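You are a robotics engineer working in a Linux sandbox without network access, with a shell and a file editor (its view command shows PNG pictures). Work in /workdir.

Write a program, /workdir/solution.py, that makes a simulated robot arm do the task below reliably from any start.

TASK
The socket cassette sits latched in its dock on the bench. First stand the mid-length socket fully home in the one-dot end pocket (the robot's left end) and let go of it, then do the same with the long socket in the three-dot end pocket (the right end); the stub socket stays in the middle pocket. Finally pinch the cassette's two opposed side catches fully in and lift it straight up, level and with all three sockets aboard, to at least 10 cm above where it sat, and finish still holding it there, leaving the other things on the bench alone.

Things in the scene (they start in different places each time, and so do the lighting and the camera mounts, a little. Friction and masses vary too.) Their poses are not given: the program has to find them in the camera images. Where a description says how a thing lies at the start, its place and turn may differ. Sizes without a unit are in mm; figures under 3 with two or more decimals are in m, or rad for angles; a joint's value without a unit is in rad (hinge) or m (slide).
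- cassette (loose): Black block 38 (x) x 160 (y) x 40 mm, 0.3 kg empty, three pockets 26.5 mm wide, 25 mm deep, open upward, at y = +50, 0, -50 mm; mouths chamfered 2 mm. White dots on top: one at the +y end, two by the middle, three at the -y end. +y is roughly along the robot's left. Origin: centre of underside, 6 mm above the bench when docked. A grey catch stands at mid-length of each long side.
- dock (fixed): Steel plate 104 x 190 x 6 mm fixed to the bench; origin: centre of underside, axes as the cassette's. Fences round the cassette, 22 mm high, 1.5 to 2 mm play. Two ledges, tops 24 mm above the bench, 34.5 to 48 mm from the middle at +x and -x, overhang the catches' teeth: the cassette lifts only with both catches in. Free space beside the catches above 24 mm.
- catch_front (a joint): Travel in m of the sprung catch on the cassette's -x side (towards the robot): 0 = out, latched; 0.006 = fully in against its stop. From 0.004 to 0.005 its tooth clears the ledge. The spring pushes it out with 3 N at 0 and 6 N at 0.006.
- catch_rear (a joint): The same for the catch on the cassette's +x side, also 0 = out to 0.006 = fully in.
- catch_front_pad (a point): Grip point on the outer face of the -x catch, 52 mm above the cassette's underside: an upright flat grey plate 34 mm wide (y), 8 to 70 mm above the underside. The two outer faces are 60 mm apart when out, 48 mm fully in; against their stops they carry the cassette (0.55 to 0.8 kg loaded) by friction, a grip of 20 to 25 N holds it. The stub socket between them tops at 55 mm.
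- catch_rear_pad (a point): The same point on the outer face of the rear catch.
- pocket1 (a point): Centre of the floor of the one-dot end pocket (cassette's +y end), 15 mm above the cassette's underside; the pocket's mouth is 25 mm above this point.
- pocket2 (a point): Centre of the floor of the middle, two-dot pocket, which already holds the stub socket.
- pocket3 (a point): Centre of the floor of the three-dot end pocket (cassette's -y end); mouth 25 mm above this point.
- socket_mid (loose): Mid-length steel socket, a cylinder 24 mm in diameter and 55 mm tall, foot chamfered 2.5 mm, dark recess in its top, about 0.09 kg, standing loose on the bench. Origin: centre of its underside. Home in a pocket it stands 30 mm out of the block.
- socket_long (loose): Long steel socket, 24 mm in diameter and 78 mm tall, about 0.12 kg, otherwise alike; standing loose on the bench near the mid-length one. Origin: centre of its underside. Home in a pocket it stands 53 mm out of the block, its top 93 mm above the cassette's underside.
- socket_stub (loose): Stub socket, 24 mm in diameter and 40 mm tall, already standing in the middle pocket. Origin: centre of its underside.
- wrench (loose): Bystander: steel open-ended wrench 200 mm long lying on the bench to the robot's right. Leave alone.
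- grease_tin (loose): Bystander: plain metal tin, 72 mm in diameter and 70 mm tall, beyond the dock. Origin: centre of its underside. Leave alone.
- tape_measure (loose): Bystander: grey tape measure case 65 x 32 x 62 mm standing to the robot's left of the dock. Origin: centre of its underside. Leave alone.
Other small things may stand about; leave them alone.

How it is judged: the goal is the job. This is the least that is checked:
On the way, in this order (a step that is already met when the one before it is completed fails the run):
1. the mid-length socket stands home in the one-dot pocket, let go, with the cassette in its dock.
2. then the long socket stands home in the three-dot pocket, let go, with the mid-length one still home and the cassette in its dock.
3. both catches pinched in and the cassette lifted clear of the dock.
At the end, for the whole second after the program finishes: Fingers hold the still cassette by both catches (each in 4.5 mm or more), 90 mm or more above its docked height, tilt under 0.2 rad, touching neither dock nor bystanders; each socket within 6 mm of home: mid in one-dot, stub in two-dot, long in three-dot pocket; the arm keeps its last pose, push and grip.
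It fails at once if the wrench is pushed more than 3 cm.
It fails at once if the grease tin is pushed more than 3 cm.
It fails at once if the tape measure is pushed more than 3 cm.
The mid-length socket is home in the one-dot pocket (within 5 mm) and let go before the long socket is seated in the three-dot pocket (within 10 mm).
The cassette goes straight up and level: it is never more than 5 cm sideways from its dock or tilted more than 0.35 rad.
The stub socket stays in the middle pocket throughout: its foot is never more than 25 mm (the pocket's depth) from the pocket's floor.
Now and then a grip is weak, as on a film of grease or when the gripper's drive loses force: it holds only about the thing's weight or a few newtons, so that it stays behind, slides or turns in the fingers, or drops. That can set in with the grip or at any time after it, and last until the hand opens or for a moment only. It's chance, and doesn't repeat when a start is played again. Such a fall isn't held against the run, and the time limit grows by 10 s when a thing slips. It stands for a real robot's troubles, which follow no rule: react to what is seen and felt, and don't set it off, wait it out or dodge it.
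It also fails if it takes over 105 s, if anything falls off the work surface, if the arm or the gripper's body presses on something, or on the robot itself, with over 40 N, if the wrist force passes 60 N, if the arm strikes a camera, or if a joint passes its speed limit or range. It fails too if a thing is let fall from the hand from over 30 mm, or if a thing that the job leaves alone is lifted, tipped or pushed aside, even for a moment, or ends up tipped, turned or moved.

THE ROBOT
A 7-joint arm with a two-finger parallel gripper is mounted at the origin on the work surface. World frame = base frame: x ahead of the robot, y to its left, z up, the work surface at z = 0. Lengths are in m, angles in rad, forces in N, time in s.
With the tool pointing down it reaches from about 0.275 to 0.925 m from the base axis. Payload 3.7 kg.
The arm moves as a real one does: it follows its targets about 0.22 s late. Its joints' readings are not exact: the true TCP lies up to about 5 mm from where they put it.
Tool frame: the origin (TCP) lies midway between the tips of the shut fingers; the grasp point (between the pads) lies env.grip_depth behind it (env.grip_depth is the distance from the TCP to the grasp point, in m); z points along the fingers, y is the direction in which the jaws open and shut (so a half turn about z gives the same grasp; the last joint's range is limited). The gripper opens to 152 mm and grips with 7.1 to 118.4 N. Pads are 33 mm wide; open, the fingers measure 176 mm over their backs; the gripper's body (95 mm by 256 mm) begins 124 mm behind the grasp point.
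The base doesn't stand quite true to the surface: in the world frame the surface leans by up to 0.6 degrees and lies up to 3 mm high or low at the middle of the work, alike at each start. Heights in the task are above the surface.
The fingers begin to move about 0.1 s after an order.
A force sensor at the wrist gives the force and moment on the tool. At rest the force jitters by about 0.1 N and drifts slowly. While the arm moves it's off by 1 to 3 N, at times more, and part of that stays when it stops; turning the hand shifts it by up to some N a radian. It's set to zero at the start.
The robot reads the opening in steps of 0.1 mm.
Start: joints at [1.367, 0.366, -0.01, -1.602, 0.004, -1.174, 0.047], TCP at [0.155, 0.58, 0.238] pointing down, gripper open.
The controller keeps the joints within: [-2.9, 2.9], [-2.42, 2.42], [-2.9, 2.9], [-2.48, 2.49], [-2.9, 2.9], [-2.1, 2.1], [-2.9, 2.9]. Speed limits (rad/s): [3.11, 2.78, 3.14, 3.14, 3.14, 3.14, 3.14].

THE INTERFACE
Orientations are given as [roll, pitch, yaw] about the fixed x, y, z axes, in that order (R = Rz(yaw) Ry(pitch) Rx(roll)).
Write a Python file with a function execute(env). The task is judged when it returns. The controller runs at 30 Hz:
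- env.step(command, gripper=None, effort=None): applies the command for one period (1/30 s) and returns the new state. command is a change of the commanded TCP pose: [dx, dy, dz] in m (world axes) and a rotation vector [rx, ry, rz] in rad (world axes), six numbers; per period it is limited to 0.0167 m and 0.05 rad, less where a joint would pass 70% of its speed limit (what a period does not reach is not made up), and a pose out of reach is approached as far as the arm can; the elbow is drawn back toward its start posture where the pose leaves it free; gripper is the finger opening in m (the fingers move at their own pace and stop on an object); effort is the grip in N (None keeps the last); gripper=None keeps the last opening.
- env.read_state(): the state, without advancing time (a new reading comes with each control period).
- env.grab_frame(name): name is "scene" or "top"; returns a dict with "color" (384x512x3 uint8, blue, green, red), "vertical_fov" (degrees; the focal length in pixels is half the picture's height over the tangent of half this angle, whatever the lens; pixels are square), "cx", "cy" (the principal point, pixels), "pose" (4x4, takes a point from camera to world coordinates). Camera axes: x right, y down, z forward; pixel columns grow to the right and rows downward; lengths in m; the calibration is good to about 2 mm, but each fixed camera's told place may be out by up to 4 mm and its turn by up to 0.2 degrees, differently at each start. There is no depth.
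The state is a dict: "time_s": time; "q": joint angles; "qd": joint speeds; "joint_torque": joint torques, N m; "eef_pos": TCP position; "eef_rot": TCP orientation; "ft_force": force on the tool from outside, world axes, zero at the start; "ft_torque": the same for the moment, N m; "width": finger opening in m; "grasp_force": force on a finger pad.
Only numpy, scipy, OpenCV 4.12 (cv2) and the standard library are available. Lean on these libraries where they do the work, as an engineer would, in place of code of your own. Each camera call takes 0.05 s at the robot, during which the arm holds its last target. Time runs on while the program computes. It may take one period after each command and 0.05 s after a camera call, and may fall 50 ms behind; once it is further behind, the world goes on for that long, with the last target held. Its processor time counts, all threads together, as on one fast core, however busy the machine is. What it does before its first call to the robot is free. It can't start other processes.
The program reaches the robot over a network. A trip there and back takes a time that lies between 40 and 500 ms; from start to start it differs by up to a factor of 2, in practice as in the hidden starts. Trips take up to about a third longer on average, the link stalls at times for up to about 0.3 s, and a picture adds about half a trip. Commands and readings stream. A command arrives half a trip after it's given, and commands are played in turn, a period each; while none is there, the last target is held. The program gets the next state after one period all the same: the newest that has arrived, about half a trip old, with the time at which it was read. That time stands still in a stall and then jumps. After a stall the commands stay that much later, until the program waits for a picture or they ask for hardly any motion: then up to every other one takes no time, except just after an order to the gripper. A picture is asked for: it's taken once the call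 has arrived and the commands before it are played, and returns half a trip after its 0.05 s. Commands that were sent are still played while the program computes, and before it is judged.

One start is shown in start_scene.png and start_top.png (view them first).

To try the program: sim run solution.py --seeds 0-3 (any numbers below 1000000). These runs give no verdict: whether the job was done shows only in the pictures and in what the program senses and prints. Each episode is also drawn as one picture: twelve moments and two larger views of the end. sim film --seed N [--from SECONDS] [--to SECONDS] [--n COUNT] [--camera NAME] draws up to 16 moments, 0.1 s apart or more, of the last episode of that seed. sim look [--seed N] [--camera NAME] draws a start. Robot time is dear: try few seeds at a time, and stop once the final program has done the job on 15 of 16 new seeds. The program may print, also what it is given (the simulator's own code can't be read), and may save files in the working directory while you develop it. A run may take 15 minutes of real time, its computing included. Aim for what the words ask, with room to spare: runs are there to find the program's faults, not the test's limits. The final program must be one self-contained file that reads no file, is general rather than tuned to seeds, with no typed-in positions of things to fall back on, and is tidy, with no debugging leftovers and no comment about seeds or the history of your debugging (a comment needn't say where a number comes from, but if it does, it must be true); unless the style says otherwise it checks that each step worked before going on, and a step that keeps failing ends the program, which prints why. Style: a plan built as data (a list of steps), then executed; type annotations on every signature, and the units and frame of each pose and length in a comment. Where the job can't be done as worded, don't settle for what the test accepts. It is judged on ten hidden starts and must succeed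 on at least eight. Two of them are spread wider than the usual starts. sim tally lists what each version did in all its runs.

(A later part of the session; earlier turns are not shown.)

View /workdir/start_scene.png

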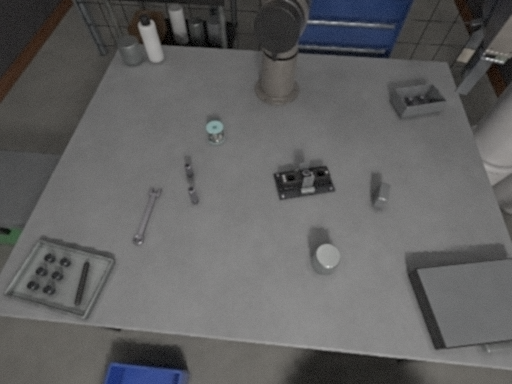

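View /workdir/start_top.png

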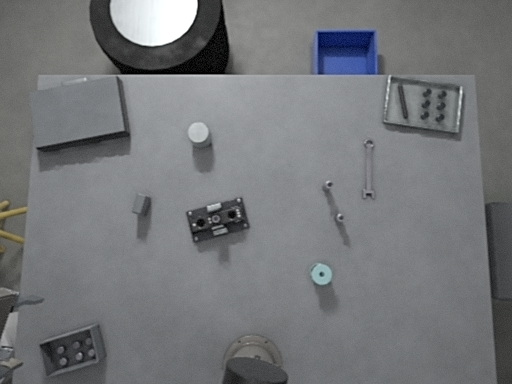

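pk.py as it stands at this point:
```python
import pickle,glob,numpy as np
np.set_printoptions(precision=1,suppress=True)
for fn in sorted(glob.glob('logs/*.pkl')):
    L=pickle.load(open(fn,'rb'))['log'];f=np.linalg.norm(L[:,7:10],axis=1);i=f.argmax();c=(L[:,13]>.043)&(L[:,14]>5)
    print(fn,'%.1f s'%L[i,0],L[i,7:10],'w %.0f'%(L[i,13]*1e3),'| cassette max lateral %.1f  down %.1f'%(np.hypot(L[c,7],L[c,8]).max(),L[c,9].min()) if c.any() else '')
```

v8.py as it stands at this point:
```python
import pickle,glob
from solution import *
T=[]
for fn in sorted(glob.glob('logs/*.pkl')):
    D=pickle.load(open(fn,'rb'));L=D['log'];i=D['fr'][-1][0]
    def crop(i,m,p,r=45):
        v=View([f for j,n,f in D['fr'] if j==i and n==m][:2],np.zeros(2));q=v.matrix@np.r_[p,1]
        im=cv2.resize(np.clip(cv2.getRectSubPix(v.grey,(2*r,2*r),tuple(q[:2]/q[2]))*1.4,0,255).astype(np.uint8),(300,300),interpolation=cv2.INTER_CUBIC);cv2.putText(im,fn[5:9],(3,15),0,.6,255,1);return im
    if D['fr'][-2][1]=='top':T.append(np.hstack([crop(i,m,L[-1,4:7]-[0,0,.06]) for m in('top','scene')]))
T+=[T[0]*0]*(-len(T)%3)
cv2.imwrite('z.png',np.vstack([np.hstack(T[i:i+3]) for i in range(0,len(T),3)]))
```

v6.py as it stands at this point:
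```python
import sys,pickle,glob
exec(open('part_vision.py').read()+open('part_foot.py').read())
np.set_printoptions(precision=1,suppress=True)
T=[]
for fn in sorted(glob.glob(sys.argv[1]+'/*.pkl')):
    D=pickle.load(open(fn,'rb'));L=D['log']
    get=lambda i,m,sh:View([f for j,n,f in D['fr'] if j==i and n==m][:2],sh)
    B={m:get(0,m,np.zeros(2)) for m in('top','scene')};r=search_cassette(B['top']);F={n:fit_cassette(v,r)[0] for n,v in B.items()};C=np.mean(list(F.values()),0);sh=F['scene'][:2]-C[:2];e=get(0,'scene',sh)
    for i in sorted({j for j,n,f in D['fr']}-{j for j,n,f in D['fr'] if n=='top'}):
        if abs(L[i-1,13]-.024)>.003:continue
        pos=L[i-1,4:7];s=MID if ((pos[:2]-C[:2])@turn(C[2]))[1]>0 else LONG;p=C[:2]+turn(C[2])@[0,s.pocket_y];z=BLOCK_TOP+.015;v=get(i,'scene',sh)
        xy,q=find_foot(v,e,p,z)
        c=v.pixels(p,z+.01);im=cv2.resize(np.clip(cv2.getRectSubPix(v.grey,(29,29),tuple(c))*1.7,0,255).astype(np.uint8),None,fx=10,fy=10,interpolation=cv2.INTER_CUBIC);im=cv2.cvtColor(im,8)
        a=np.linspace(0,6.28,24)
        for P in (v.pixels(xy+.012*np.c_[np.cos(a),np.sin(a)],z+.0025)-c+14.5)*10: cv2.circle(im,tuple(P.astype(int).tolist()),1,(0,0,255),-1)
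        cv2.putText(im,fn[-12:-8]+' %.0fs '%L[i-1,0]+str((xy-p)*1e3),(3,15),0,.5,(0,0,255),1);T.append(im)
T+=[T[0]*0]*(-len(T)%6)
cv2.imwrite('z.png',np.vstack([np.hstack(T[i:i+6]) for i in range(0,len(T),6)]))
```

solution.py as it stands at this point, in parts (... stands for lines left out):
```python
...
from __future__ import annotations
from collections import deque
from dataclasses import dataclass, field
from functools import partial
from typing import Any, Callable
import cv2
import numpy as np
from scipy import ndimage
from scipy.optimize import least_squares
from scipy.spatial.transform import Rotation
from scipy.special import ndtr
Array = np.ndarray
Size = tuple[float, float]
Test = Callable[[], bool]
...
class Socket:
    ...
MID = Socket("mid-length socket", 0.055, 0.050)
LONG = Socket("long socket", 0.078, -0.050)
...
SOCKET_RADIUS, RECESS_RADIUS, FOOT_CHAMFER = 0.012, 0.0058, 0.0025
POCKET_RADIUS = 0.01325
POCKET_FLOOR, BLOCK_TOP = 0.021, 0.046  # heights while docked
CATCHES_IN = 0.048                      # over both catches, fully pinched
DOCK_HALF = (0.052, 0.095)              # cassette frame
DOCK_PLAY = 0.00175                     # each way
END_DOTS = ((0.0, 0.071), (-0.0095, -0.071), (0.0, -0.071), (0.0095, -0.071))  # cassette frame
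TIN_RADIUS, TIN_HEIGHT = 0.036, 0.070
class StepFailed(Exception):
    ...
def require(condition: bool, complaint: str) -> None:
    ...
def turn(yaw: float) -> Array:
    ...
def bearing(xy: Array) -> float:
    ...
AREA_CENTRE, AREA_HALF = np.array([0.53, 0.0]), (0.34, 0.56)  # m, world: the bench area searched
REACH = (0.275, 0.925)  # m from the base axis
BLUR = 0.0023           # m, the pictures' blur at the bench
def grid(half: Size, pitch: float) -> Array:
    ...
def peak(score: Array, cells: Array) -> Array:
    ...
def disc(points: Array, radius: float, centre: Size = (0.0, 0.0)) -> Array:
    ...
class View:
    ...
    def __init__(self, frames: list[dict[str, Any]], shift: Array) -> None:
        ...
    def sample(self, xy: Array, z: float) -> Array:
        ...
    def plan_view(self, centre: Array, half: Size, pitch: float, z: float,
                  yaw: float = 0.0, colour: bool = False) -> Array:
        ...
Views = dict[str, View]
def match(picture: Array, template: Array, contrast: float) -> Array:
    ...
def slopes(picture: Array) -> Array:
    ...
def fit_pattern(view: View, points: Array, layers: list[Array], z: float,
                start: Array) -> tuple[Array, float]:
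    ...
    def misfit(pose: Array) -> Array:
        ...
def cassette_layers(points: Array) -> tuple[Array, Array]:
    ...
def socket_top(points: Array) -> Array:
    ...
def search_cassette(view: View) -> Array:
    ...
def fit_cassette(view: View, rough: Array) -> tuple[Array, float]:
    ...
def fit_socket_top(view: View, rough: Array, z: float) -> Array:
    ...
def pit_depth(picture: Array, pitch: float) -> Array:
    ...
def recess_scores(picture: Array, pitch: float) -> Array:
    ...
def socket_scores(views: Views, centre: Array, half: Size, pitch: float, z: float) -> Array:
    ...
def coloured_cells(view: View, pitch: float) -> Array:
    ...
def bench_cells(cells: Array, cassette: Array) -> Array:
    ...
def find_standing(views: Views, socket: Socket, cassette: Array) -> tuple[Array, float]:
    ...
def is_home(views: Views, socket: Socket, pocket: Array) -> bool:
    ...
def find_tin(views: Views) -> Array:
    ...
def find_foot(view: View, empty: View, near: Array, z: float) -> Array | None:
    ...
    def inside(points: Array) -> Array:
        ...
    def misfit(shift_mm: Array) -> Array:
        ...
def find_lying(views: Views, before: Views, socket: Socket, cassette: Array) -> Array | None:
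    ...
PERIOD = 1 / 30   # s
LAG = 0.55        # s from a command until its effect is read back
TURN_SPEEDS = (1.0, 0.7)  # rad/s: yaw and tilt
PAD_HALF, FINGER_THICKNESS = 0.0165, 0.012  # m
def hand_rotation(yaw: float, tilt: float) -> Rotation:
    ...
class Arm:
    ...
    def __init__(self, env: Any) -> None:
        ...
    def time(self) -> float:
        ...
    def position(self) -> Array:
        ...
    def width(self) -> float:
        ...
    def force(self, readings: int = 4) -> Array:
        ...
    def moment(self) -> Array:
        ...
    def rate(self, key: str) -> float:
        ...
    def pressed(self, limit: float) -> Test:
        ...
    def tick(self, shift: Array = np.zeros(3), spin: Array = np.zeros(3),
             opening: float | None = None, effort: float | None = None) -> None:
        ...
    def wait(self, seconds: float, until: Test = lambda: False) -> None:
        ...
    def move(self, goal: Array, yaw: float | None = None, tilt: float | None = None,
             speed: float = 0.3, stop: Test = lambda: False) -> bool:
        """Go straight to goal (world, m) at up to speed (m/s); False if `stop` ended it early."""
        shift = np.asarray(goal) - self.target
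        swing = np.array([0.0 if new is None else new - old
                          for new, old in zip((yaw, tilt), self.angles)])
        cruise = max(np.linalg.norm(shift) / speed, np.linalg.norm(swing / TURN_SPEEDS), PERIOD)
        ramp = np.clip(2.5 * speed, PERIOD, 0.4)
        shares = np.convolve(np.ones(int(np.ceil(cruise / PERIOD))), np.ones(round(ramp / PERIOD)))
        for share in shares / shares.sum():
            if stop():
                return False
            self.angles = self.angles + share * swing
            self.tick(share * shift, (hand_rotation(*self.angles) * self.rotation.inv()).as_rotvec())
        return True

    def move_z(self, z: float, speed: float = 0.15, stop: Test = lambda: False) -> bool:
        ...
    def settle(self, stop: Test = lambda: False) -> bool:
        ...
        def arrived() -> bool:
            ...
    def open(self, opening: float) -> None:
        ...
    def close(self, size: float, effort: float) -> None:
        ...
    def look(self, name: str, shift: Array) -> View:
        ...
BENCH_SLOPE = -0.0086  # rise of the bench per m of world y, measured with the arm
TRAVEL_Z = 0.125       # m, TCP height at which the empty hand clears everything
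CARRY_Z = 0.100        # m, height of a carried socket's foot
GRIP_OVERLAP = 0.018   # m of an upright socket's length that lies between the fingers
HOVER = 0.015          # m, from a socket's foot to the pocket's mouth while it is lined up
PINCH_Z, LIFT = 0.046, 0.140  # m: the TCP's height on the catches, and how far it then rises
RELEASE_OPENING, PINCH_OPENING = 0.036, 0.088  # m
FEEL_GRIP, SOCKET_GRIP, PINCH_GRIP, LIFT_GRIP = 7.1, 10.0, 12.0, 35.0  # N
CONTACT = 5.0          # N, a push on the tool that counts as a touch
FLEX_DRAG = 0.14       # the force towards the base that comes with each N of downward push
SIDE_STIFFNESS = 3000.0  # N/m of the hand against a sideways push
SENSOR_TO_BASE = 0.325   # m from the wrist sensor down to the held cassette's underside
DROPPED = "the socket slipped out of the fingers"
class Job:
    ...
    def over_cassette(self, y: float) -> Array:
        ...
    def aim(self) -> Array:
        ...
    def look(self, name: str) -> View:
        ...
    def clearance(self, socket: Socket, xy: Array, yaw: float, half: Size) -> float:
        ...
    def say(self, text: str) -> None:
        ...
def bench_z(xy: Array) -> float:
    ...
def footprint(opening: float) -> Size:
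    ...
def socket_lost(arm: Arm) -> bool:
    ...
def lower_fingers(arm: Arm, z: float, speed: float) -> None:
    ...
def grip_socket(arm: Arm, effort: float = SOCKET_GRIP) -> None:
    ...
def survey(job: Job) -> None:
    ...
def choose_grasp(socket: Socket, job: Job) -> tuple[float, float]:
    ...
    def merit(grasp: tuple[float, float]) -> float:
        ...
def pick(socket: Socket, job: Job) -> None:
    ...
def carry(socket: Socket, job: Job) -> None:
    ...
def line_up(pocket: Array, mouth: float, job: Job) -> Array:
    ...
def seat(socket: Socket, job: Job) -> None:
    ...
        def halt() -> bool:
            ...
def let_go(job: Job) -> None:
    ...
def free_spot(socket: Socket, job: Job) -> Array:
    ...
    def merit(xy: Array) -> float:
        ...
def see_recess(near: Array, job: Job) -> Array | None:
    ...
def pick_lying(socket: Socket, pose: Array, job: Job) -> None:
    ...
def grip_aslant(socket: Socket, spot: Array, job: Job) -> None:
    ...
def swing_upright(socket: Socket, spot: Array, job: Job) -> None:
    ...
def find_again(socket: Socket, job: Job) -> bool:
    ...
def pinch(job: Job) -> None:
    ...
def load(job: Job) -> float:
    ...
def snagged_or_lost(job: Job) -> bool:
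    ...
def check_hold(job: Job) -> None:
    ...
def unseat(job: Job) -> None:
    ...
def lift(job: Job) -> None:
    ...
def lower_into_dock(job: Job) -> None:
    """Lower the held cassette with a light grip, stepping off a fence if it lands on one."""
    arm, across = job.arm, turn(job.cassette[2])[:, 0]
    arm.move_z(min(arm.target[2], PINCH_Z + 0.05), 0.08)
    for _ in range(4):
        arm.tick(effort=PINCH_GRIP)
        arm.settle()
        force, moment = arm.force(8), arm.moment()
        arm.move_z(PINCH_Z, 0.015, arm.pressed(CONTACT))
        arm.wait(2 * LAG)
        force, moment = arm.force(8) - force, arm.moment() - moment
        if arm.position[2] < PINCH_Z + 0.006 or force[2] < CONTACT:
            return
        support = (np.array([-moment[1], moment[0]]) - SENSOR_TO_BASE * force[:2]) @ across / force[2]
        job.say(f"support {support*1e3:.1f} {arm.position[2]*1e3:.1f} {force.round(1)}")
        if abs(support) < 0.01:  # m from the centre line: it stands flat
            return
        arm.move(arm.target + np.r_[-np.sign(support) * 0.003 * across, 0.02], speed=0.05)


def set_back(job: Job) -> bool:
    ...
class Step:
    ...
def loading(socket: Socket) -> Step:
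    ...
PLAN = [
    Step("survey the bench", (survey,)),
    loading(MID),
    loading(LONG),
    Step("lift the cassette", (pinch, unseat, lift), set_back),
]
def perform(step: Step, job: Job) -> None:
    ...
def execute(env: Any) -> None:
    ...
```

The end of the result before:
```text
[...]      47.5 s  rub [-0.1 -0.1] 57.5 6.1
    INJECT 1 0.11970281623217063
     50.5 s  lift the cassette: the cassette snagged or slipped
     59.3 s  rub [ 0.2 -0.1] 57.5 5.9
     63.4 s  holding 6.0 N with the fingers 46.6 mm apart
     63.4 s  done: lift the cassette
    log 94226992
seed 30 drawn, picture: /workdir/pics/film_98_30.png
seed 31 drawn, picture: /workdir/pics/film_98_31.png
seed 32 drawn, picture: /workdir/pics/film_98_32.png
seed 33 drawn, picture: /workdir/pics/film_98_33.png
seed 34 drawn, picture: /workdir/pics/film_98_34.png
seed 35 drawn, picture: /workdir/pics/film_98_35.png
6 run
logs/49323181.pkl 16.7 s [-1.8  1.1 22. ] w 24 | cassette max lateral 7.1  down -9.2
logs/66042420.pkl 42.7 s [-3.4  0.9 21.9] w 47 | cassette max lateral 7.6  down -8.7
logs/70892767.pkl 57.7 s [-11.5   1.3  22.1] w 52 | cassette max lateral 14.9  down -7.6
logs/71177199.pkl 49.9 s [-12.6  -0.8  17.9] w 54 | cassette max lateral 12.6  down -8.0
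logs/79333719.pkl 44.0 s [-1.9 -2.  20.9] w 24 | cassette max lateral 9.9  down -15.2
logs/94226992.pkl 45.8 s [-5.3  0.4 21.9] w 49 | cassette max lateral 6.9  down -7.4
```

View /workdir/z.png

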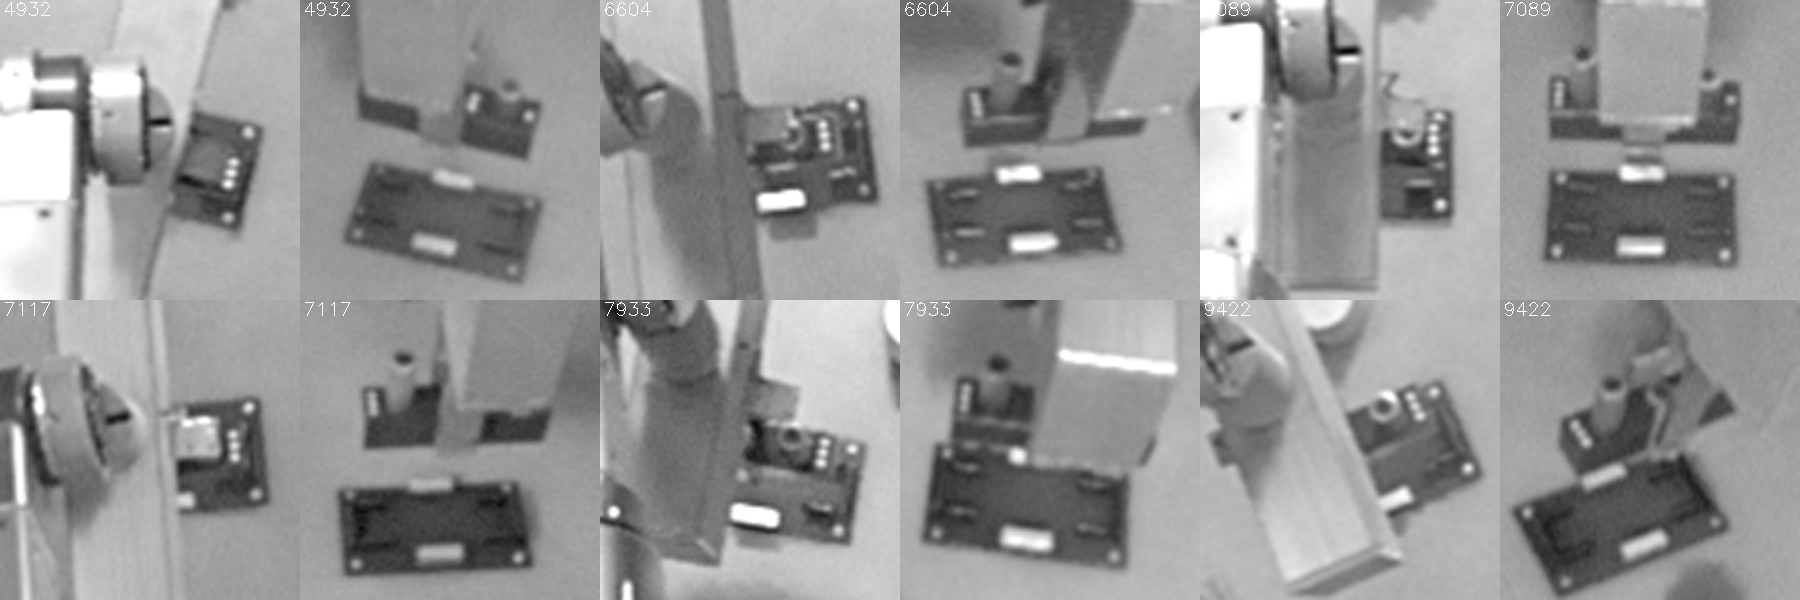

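```bash
cd /workdir; python3 - <<'E'
import re
s=open('solution.py').read()
def rep(a,b):
    global s
    assert s.count(a)==1,a
    s=s.replace(a,b)
s=re.sub(r' *job.say\(f"(rub|support) .*\n','',s)
rep('''        if arm.position[2] < PINCH_Z + 0.006 or force[2] < CONTACT:
            return
''','''        on_ledges = arm.width > CATCHES_IN + 0.001
        if on_ledges or arm.position[2] < PINCH_Z + 0.006 or force[2] < CONTACT:
            return
''')
rep('''        """Go straight to goal (world, m) at up to speed (m/s); False if `stop` ended it early."""
        shift = np.asarray(goal) - self.target
''','''        """Go to goal (world, m) at about speed (m/s), on an arc round the base so as to stay
        within reach; False if `stop` ended it early."""
        here, there = (np.array([np.hypot(*p[:2]), bearing(p), p[2]]) for p in (self.target, goal))
        span = there - here
        length = np.linalg.norm(span * [1.0, (here[0] + there[0]) / 2, 1.0])
''')
rep("max(np.linalg.norm(shift) / speed,","max(length / speed,")
rep('''            self.angles = self.angles + share * swing
            self.tick(share * shift, (hand''','''            here, self.angles = here + share * span, self.angles + share * swing
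            shift = np.r_[here[0] * turn(here[1])[:, 0], here[2]] - self.target
            self.tick(shift, (hand''')
open('solution.py','w').write(s)
E
awk 'length>100{print FILENAME":"FNR": "length}' solution.py; cat solution.py part_rec.py > dev.py; rm logs/*;  sim run dev.py --seeds 100-107 | grep -v "done: [sl][uo]\|printed\|drawn"; python3 pk.py; python3 v8.py
```

View /workdir/z.png

```text
solution.py:173: 101
solution.py:352: 101
solution.py:407: 101
solution.py:454: 103
solution.py:822: 102
solution.py:868: 102
seed 100: ran (45.36 s, 0.31 s of it while the program computed)
  peaks (forces smoothed over 0.04 s; joint_speed as a share of its limit): {'wrist_N': 22.06, 'joint_speed': 0.28}
     15.4 s  the mid-length socket touched down 25 mm below the pocket's mouth
     29.4 s  the long socket touched down 22 mm below the pocket's mouth
     43.4 s  holding 6.4 N with the fingers 45.2 mm apart
     43.4 s  done: lift the cassette
    log 65772308
seed 101: ran (55.38 s, 0.37 s of it while the program computed)
  peaks (forces smoothed over 0.04 s; joint_speed as a share of its limit): {'wrist_N': 20.21, 'joint_speed': 0.24}
     18.5 s  the mid-length socket touched down 25 mm below the pocket's mouth
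     32.8 s  the long socket touched down 21 mm below the pocket's mouth
     32.8 s  load the long socket: the socket stopped short of the pocket's floor
     53.2 s  holding 7.0 N with the fingers 45.3 mm apart
     53.2 s  done: lift the cassette
    log 95036532
seed 102: ran (50.28 s, 0.42 s of it while the program computed)
  peaks (forces smoothed over 0.04 s; joint_speed as a share of its limit): {'wrist_N': 20.33, 'joint_speed': 0.28}
     17.6 s  the mid-length socket touched down 25 mm below the pocket's mouth
     33.6 s  the long socket touched down 25 mm below the pocket's mouth
     48.1 s  holding 5.8 N with the fingers 45.2 mm apart
     48.1 s  done: lift the cassette
    log 07387008
seed 103: ran (56.58 s, 0.3 s of it while the program computed)
  peaks (forces smoothed over 0.04 s; joint_speed as a share of its limit): {'wrist_N': 24.95, 'joint_speed': 0.3}
     21.0 s  the mid-length socket touched down 25 mm below the pocket's mouth
     34.7 s  the long socket touched down 25 mm below the pocket's mouth
     54.5 s  holding 6.6 N with the fingers 45.3 mm apart
     54.5 s  done: lift the cassette
    log 55312298
seed 104: ran (68.28 s, 0.3 s of it while the program computed)
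  peaks (forces smoothed over 0.04 s; joint_speed as a share of its limit): {'wrist_N': 20.71, 'joint_speed': 0.28}
     19.6 s  the mid-length socket touched down 3 mm below the pocket's mouth
     26.9 s  the mid-length socket touched down 20 mm below the pocket's mouth
     26.9 s  load the mid-length socket: the socket stopped short of the pocket's floor
     50.5 s  the long socket touched down 25 mm below the pocket's mouth
     66.1 s  holding 6.4 N with the fingers 45.1 mm apart
     66.1 s  done: lift the cassette
    log 41382361
seed 105: ran (49.13 s, 0.26 s of it while the program computed)
  peaks (forces smoothed over 0.04 s; joint_speed as a share of its limit): {'wrist_N': 20.98, 'joint_speed': 0.27}
     17.1 s  the mid-length socket touched down 25 mm below the pocket's mouth
     31.6 s  the long socket touched down 25 mm below the pocket's mouth
     47.1 s  holding 6.6 N with the fingers 45.1 mm apart
     47.1 s  done: lift the cassette
    log 16115620
seed 106: ran (49.56 s, 0.26 s of it while the program computed)
  peaks (forces smoothed over 0.04 s; joint_speed as a share of its limit): {'wrist_N': 22.96, 'joint_speed': 0.27}
     17.1 s  the mid-length socket touched down 25 mm below the pocket's mouth
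     30.5 s  the long socket touched down 25 mm below the pocket's mouth
     47.5 s  holding 6.6 N with the fingers 45.2 mm apart
     47.5 s  done: lift the cassette
    log 86563214
seed 107: ran (55.9 s, 0.3 s of it while the program computed)
  peaks (forces smoothed over 0.04 s; joint_speed as a share of its limit): {'wrist_N': 20.85, 'joint_speed': 0.3}
     20.5 s  the mid-length socket touched down 22 mm below the pocket's mouth
     34.4 s  the long socket touched down 25 mm below the pocket's mouth
     53.7 s  holding 5.8 N with the fingers 45.4 mm apart
     53.7 s  done: lift the cassette
    log 14201538
8 run
logs/07387008.pkl 17.8 s [-1.8 -0.8 20.9] w 24 | cassette max lateral 3.5  down -7.5
logs/14201538.pkl 34.6 s [-1.9  2.6 21. ] w 24 | cassette max lateral 10.6  down -10.6
logs/16115620.pkl 17.3 s [-1.9 -1.5 21.2] w 24 | cassette max lateral 7.6  down -8.8
logs/41382361.pkl 50.8 s [-1.7 -0.8 21.3] w 24 | cassette max lateral 9.4  down -8.5
logs/55312298.pkl 45.0 s [-7.8  0.2 24.3] w 48 | cassette max lateral 8.9  down -8.4
logs/65772308.pkl 29.4 s [-1.5  1.8 22.8] w 24 | cassette max lateral 3.4  down -8.0
logs/86563214.pkl 30.9 s [-1.6  1.8 23.6] w 24 | cassette max lateral 9.2  down -12.1
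logs/95036532.pkl 18.6 s [-1.5 -0.7 21. ] w 24 | cassette max lateral 7.3  down -9.5
```

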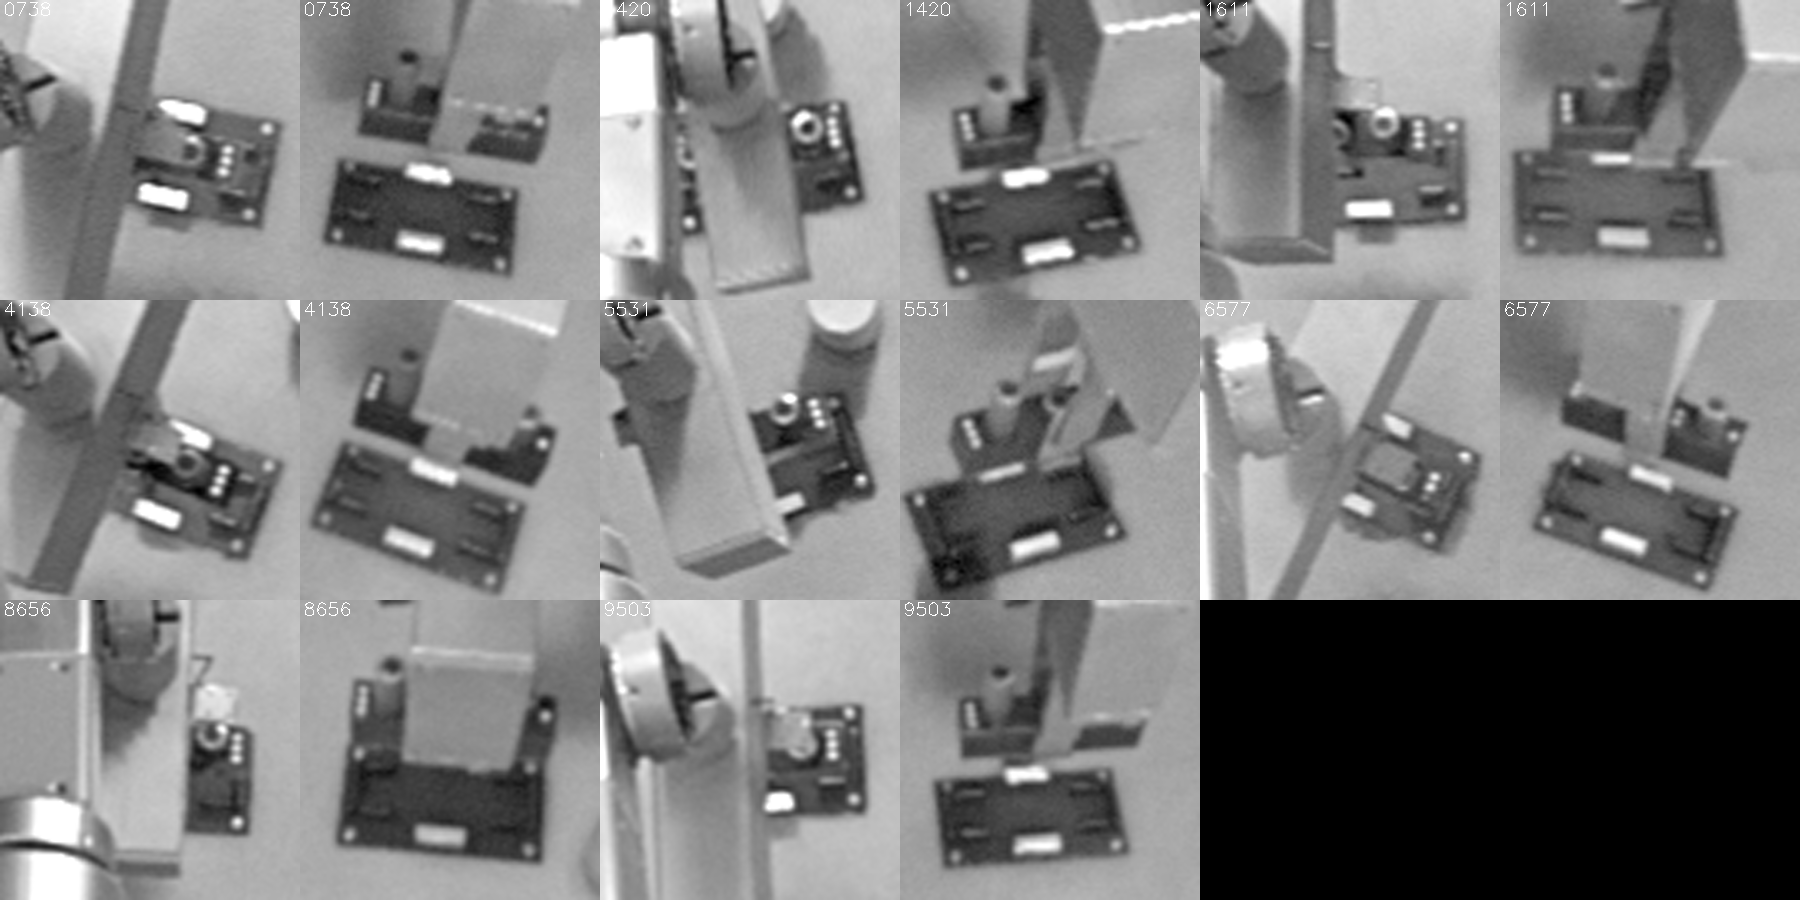

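```bash
cd /workdir; wc -l solution.py; cat > g.py <<'E'
import pickle,numpy as np,sys
np.set_printoptions(linewidth=200,suppress=True,precision=1)
for k,n in(('65772308',1),('95036532',1),('14201538',0),('41382361',0)):
    L=pickle.load(open(f'logs/{k}.pkl','rb'))['log'];h=(abs(L[:,13]-.024)<.003)&(L[:,14]>5);e=np.flatnonzero(np.diff(h.astype(int)));e=[(i,j) for i,j in zip(e[::2],e[1::2]) if j-i>60];i,j=e[n];print(k)
    for r in list(L[i-4:i+36:4])+[None]+list(L[j-50:j+3:4]):
        print() if r is None else print('  %.1f'%r[0],r[4:7]*1e3,r[7:10],round(r[13]*1e3,1),round(r[14],1))
E
python3 g.py; python3 v6.py logs 2>&1 | tail -3
```

View /workdir/z.png

```text
931 solution.py
65772308
  21.0 [ 545.5 -258.2   61.9] [-0.6  0.5  0.1] 32.1 0.0
  21.1 [ 545.5 -258.2   61.7] [-0.4  0.6  0.1] 26.3 0.0
  21.2 [ 545.5 -258.2   61.6] [-0.7  0.3  1.6] 23.8 9.9
  21.4 [ 545.6 -258.3   61.6] [-0.5  0.9  3.8] 23.8 9.9
  21.5 [ 545.3 -258.    61.3] [-0.4  0.3  1.2] 23.7 8.5
  21.6 [ 545.2 -258.2   61.1] [-0.3  0.6  0.8] 23.7 8.5
  21.8 [ 545.3 -258.1   61.8] [-0.5  1.  -0.7] 23.7 8.5
  21.9 [ 546.1 -258.5   63.7] [-0.7  0.5 -1. ] 23.6 8.5
  22.0 [ 544.3 -257.8   68.4] [-0.1 -0.3 -0.3] 23.6 10.0
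  22.2 [ 541.9 -256.7   80.3] [-1.1  1.  -1.9] 23.6 10.0

  28.0 [464.2  58.4 104.4] [-0.4 -0.3 -0.5] 23.6 10.0
  28.1 [464.   58.3 102.4] [-0.7 -0.1 -0.8] 23.6 10.0
  28.2 [463.9  58.3 100.4] [-0.4  0.5 -1. ] 23.6 10.0
  28.4 [463.8  58.3  98. ] [-0.2  0.4 -0.8] 23.6 10.0
  28.5 [463.8  58.3  95.5] [-0.2 -0.  -1. ] 23.6 10.0
  28.6 [463.7  58.3  92.2] [-0.3  0.2 -0.8] 23.6 10.0
  28.8 [463.7  58.3  89. ] [ 0.5  0.9 -1.1] 23.6 10.0
  28.9 [463.6  58.3  86.3] [ 0.1  0.4 -0.6] 23.6 10.0
  29.1 [463.6  58.3  84.8] [-0.1  0.2 -0.8] 23.6 10.0
  29.2 [463.7  58.3  83.7] [ 0.5  0.5 -1.3] 23.6 10.0
  29.3 [463.7  58.3  82.8] [ 0.3 -0.1 -0.8] 23.6 10.0
  29.4 [464.1  58.1  82.2] [-1.5  1.8 22.8] 23.6 10.0
  29.6 [464.6  58.   81.8] [-1.8  1.1 21. ] 23.6 10.0
  29.7 [464.7  58.3  80.6] [-0.1  0.8 -0.6] 26.2 0.0
95036532
  24.4 [ 516.  -299.1   61.9] [ 0.3 -0.2 -0.2] 30.5 0.0
  24.5 [ 515.9 -299.1   61.8] [ 0.1 -0.7  0.2] 23.8 4.5
  24.6 [ 516.  -299.2   61.7] [0.1 0.1 4.2] 23.6 10.0
  24.8 [ 516.1 -299.2   61.6] [0.  0.1 0.4] 23.6 10.0
  24.9 [ 515.8 -299.    61.7] [ 0.8 -0.  -0.9] 23.6 10.0
  25.0 [ 515.8 -299.    62.6] [ 0.4  0.1 -0.4] 23.6 10.0
  25.2 [ 516.2 -299.2   63.3] [ 0.2 -0.5 -1.2] 23.6 10.0
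  25.3 [ 516.9 -299.7   65.3] [-0.1 -0.7 -1.5] 23.6 10.0
  25.4 [ 512.9 -297.6   71.8] [-0.7 -0.8 -2.2] 23.6 10.0
  25.6 [ 513.8 -298.1   87.4] [ 0.2 -1.3 -2.1] 23.6 10.0

  31.5 [487.   68.2 105.9] [ 0.8 -0.6 -0.7] 23.6 10.0
  31.6 [486.9  68.2 103.9] [ 0.4 -0.8 -1.1] 23.6 10.0
  31.8 [486.7  68.1 101.7] [ 1.1 -0.8 -0.3] 23.6 10.0
  31.9 [486.6  68.1  99.5] [ 1.  -0.7 -0.8] 23.6 10.0
  32.0 [486.6  68.1  97.6] [ 1.2 -0.8 -0.9] 23.6 10.0
  32.2 [486.5  68.2  94.7] [ 1.  -0.1 -0.5] 23.6 10.0
  32.3 [486.4  68.2  92.1] [ 0.9  0.1 -0.9] 23.6 10.0
  32.4 [486.4  68.2  88.7] [ 0.9 -0.7 -1.3] 23.6 10.0
  32.6 [486.3  68.1  85.9] [ 1.4 -1.  -1.1] 23.6 10.0
  32.7 [486.4  68.1  84.5] [ 1.2 -0.9 -1.2] 23.6 10.0
  32.8 [486.9  68.1  83.7] [ 1.4  0.4 15.1] 23.6 10.0
  33.0 [487.3  68.1  83.4] [-0.2  0.1 19.5] 23.6 10.0
  33.1 [487.6  68.2  82.6] [-0.4  0.1 20. ] 23.6 10.0
  33.2 [487.3  68.3  81.2] [ 0.5 -0.2  0.8] 28.4 0.0
14201538
  8.8 [ 376.7 -349.    40.7] [-0.1  0.1 -0.2] 31.6 0.0
  8.9 [ 376.7 -349.    40.7] [-0.4  0.3  0.5] 24.6 0.2
  9.0 [ 376.6 -348.9   40.7] [-0.2 -0.2 -0.4] 23.6 10.0
  9.2 [ 376.7 -349.    40.7] [-0.3  0.3 -0.2] 23.6 10.0
  9.3 [ 376.8 -349.1   40.7] [-0.2 -0.1 -0.3] 23.6 10.0
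  9.4 [ 376.7 -349.1   40.7] [-0.3 -0.1 -0.2] 23.6 10.0
  9.6 [ 376.7 -349.1   40.7] [-0.4  0.2 -0.5] 23.6 10.0
  9.7 [ 377.1 -349.4   41.5] [-0.5  0.1 -1.5] 23.6 10.0
  9.8 [ 375.5 -348.4   46.8] [-0.4  0.2 -1.9] 23.6 10.0
  10.0 [ 372.7 -345.9   58.5] [-0.7  1.1 -2.4] 23.6 10.0

  19.2 [545.7 113.3  81. ] [ 1.1 -1.5 -0.8] 23.5 10.0
  19.3 [545.5 113.7  79.1] [ 0.8 -0.2 -0.4] 23.5 10.0
  19.5 [545.5 113.7  76.8] [ 0.8 -0.2 -0.8] 23.5 10.0
  19.6 [545.6 113.7  74.4] [-0.1 -0.7 -0.5] 23.5 10.0
  19.8 [545.5 113.7  71.4] [ 0.2 -0.8 -0.3] 23.5 10.0
  19.9 [545.5 113.7  68.2] [ 0.5 -0.2 -0.6] 23.5 10.0
  20.0 [545.5 113.7  65.5] [ 0.4 -0.8 -0.9] 23.5 10.0
  20.1 [545.4 113.7  63.3] [-0.  -0.9 -0.6] 23.5 10.0
  20.3 [545.5 113.7  62.2] [ 0.2 -0.7 -0.5] 23.5 10.0
  20.4 [545.5 113.7  61.1] [ 0.5 -0.5 -0.4] 23.5 10.0
  20.5 [545.8 113.8  60.4] [-0.9  0.5 16.5] 23.5 10.0
  20.7 [546.2 113.8  60.2] [-2.1  0.2 21. ] 23.6 10.0
  20.8 [546.6 113.8  59.5] [-2.8  0.4 19.9] 23.6 10.0
  20.9 [546.4 114.1  58. ] [0.  0.8 0.8] 29.7 0.0
41382361
  8.8 [ 519.2 -347.6   40.7] [-0.1 -0.1 -0. ] 31.3 0.0
  8.9 [ 519.2 -347.6   40.7] [-0.3 -0.5  0.1] 25.0 0.0
  9.0 [ 519.2 -347.6   40.7] [-0.4 -0.  -0.3] 23.6 10.0
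  9.2 [ 519.2 -347.6   40.7] [-0.4 -0.5 -0.3] 23.6 10.0
  9.3 [ 519.2 -347.6   40.7] [-0.2 -0.3 -0. ] 23.6 10.0
  9.4 [ 519.2 -347.6   40.7] [-0.2 -0.1  0. ] 23.6 10.0
  9.6 [ 519.2 -347.6   40.8] [-0.6 -0.2 -1.1] 23.6 10.0
  9.7 [ 520.1 -348.2   42.8] [-0.3 -0.1 -1.5] 23.6 10.0
  9.8 [ 517.7 -346.8   48.2] [ 0.1 -0.2 -1.8] 23.6 10.0
  10.0 [ 515.4 -345.3   62.4] [-1.1 -0.4 -1.8] 23.6 10.0

  25.6 [560.7 239.9  76.3] [ 0.7 -2.8  2.1] 23.6 10.0
  25.7 [561.1 239.9  74.8] [ 1.  -1.7 -0.3] 23.6 10.0
  25.8 [561.  239.8  72.6] [ 1.2 -2.1 -0.1] 23.6 10.0
  26.0 [561.  239.7  70.3] [ 1.7 -2.3 -0. ] 23.6 10.0
  26.1 [561.  239.7  68.3] [ 1.4 -2.3  0. ] 23.6 10.0
  26.2 [561.  239.7  66.1] [ 1.1 -2.1 -0.4] 23.6 10.0
  26.4 [560.8 240.   63.4] [ 1.7 -2.4 -0.4] 23.6 10.0
  26.5 [560.8 240.   60.1] [ 0.6 -2.7 -0.3] 23.6 10.0
  26.6 [560.8 240.   57.1] [ 2.  -2.8 -0. ] 23.6 10.0
  26.8 [560.7 240.   54.5] [ 1.8 -2.7 -0.3] 23.6 10.0
  26.9 [560.7 240.   53.2] [ 0.1 -2.   8.2] 23.6 10.0
  27.0 [560.9 240.2  53. ] [-2.  -1.9 17.3] 23.6 10.0
  27.2 [561.1 240.4  52.5] [-3.3 -2.  19.5] 23.6 10.0
  27.3 [561.3 240.6  51.3] [-0.4  0.7 -0.4] 26.2 0.0
```

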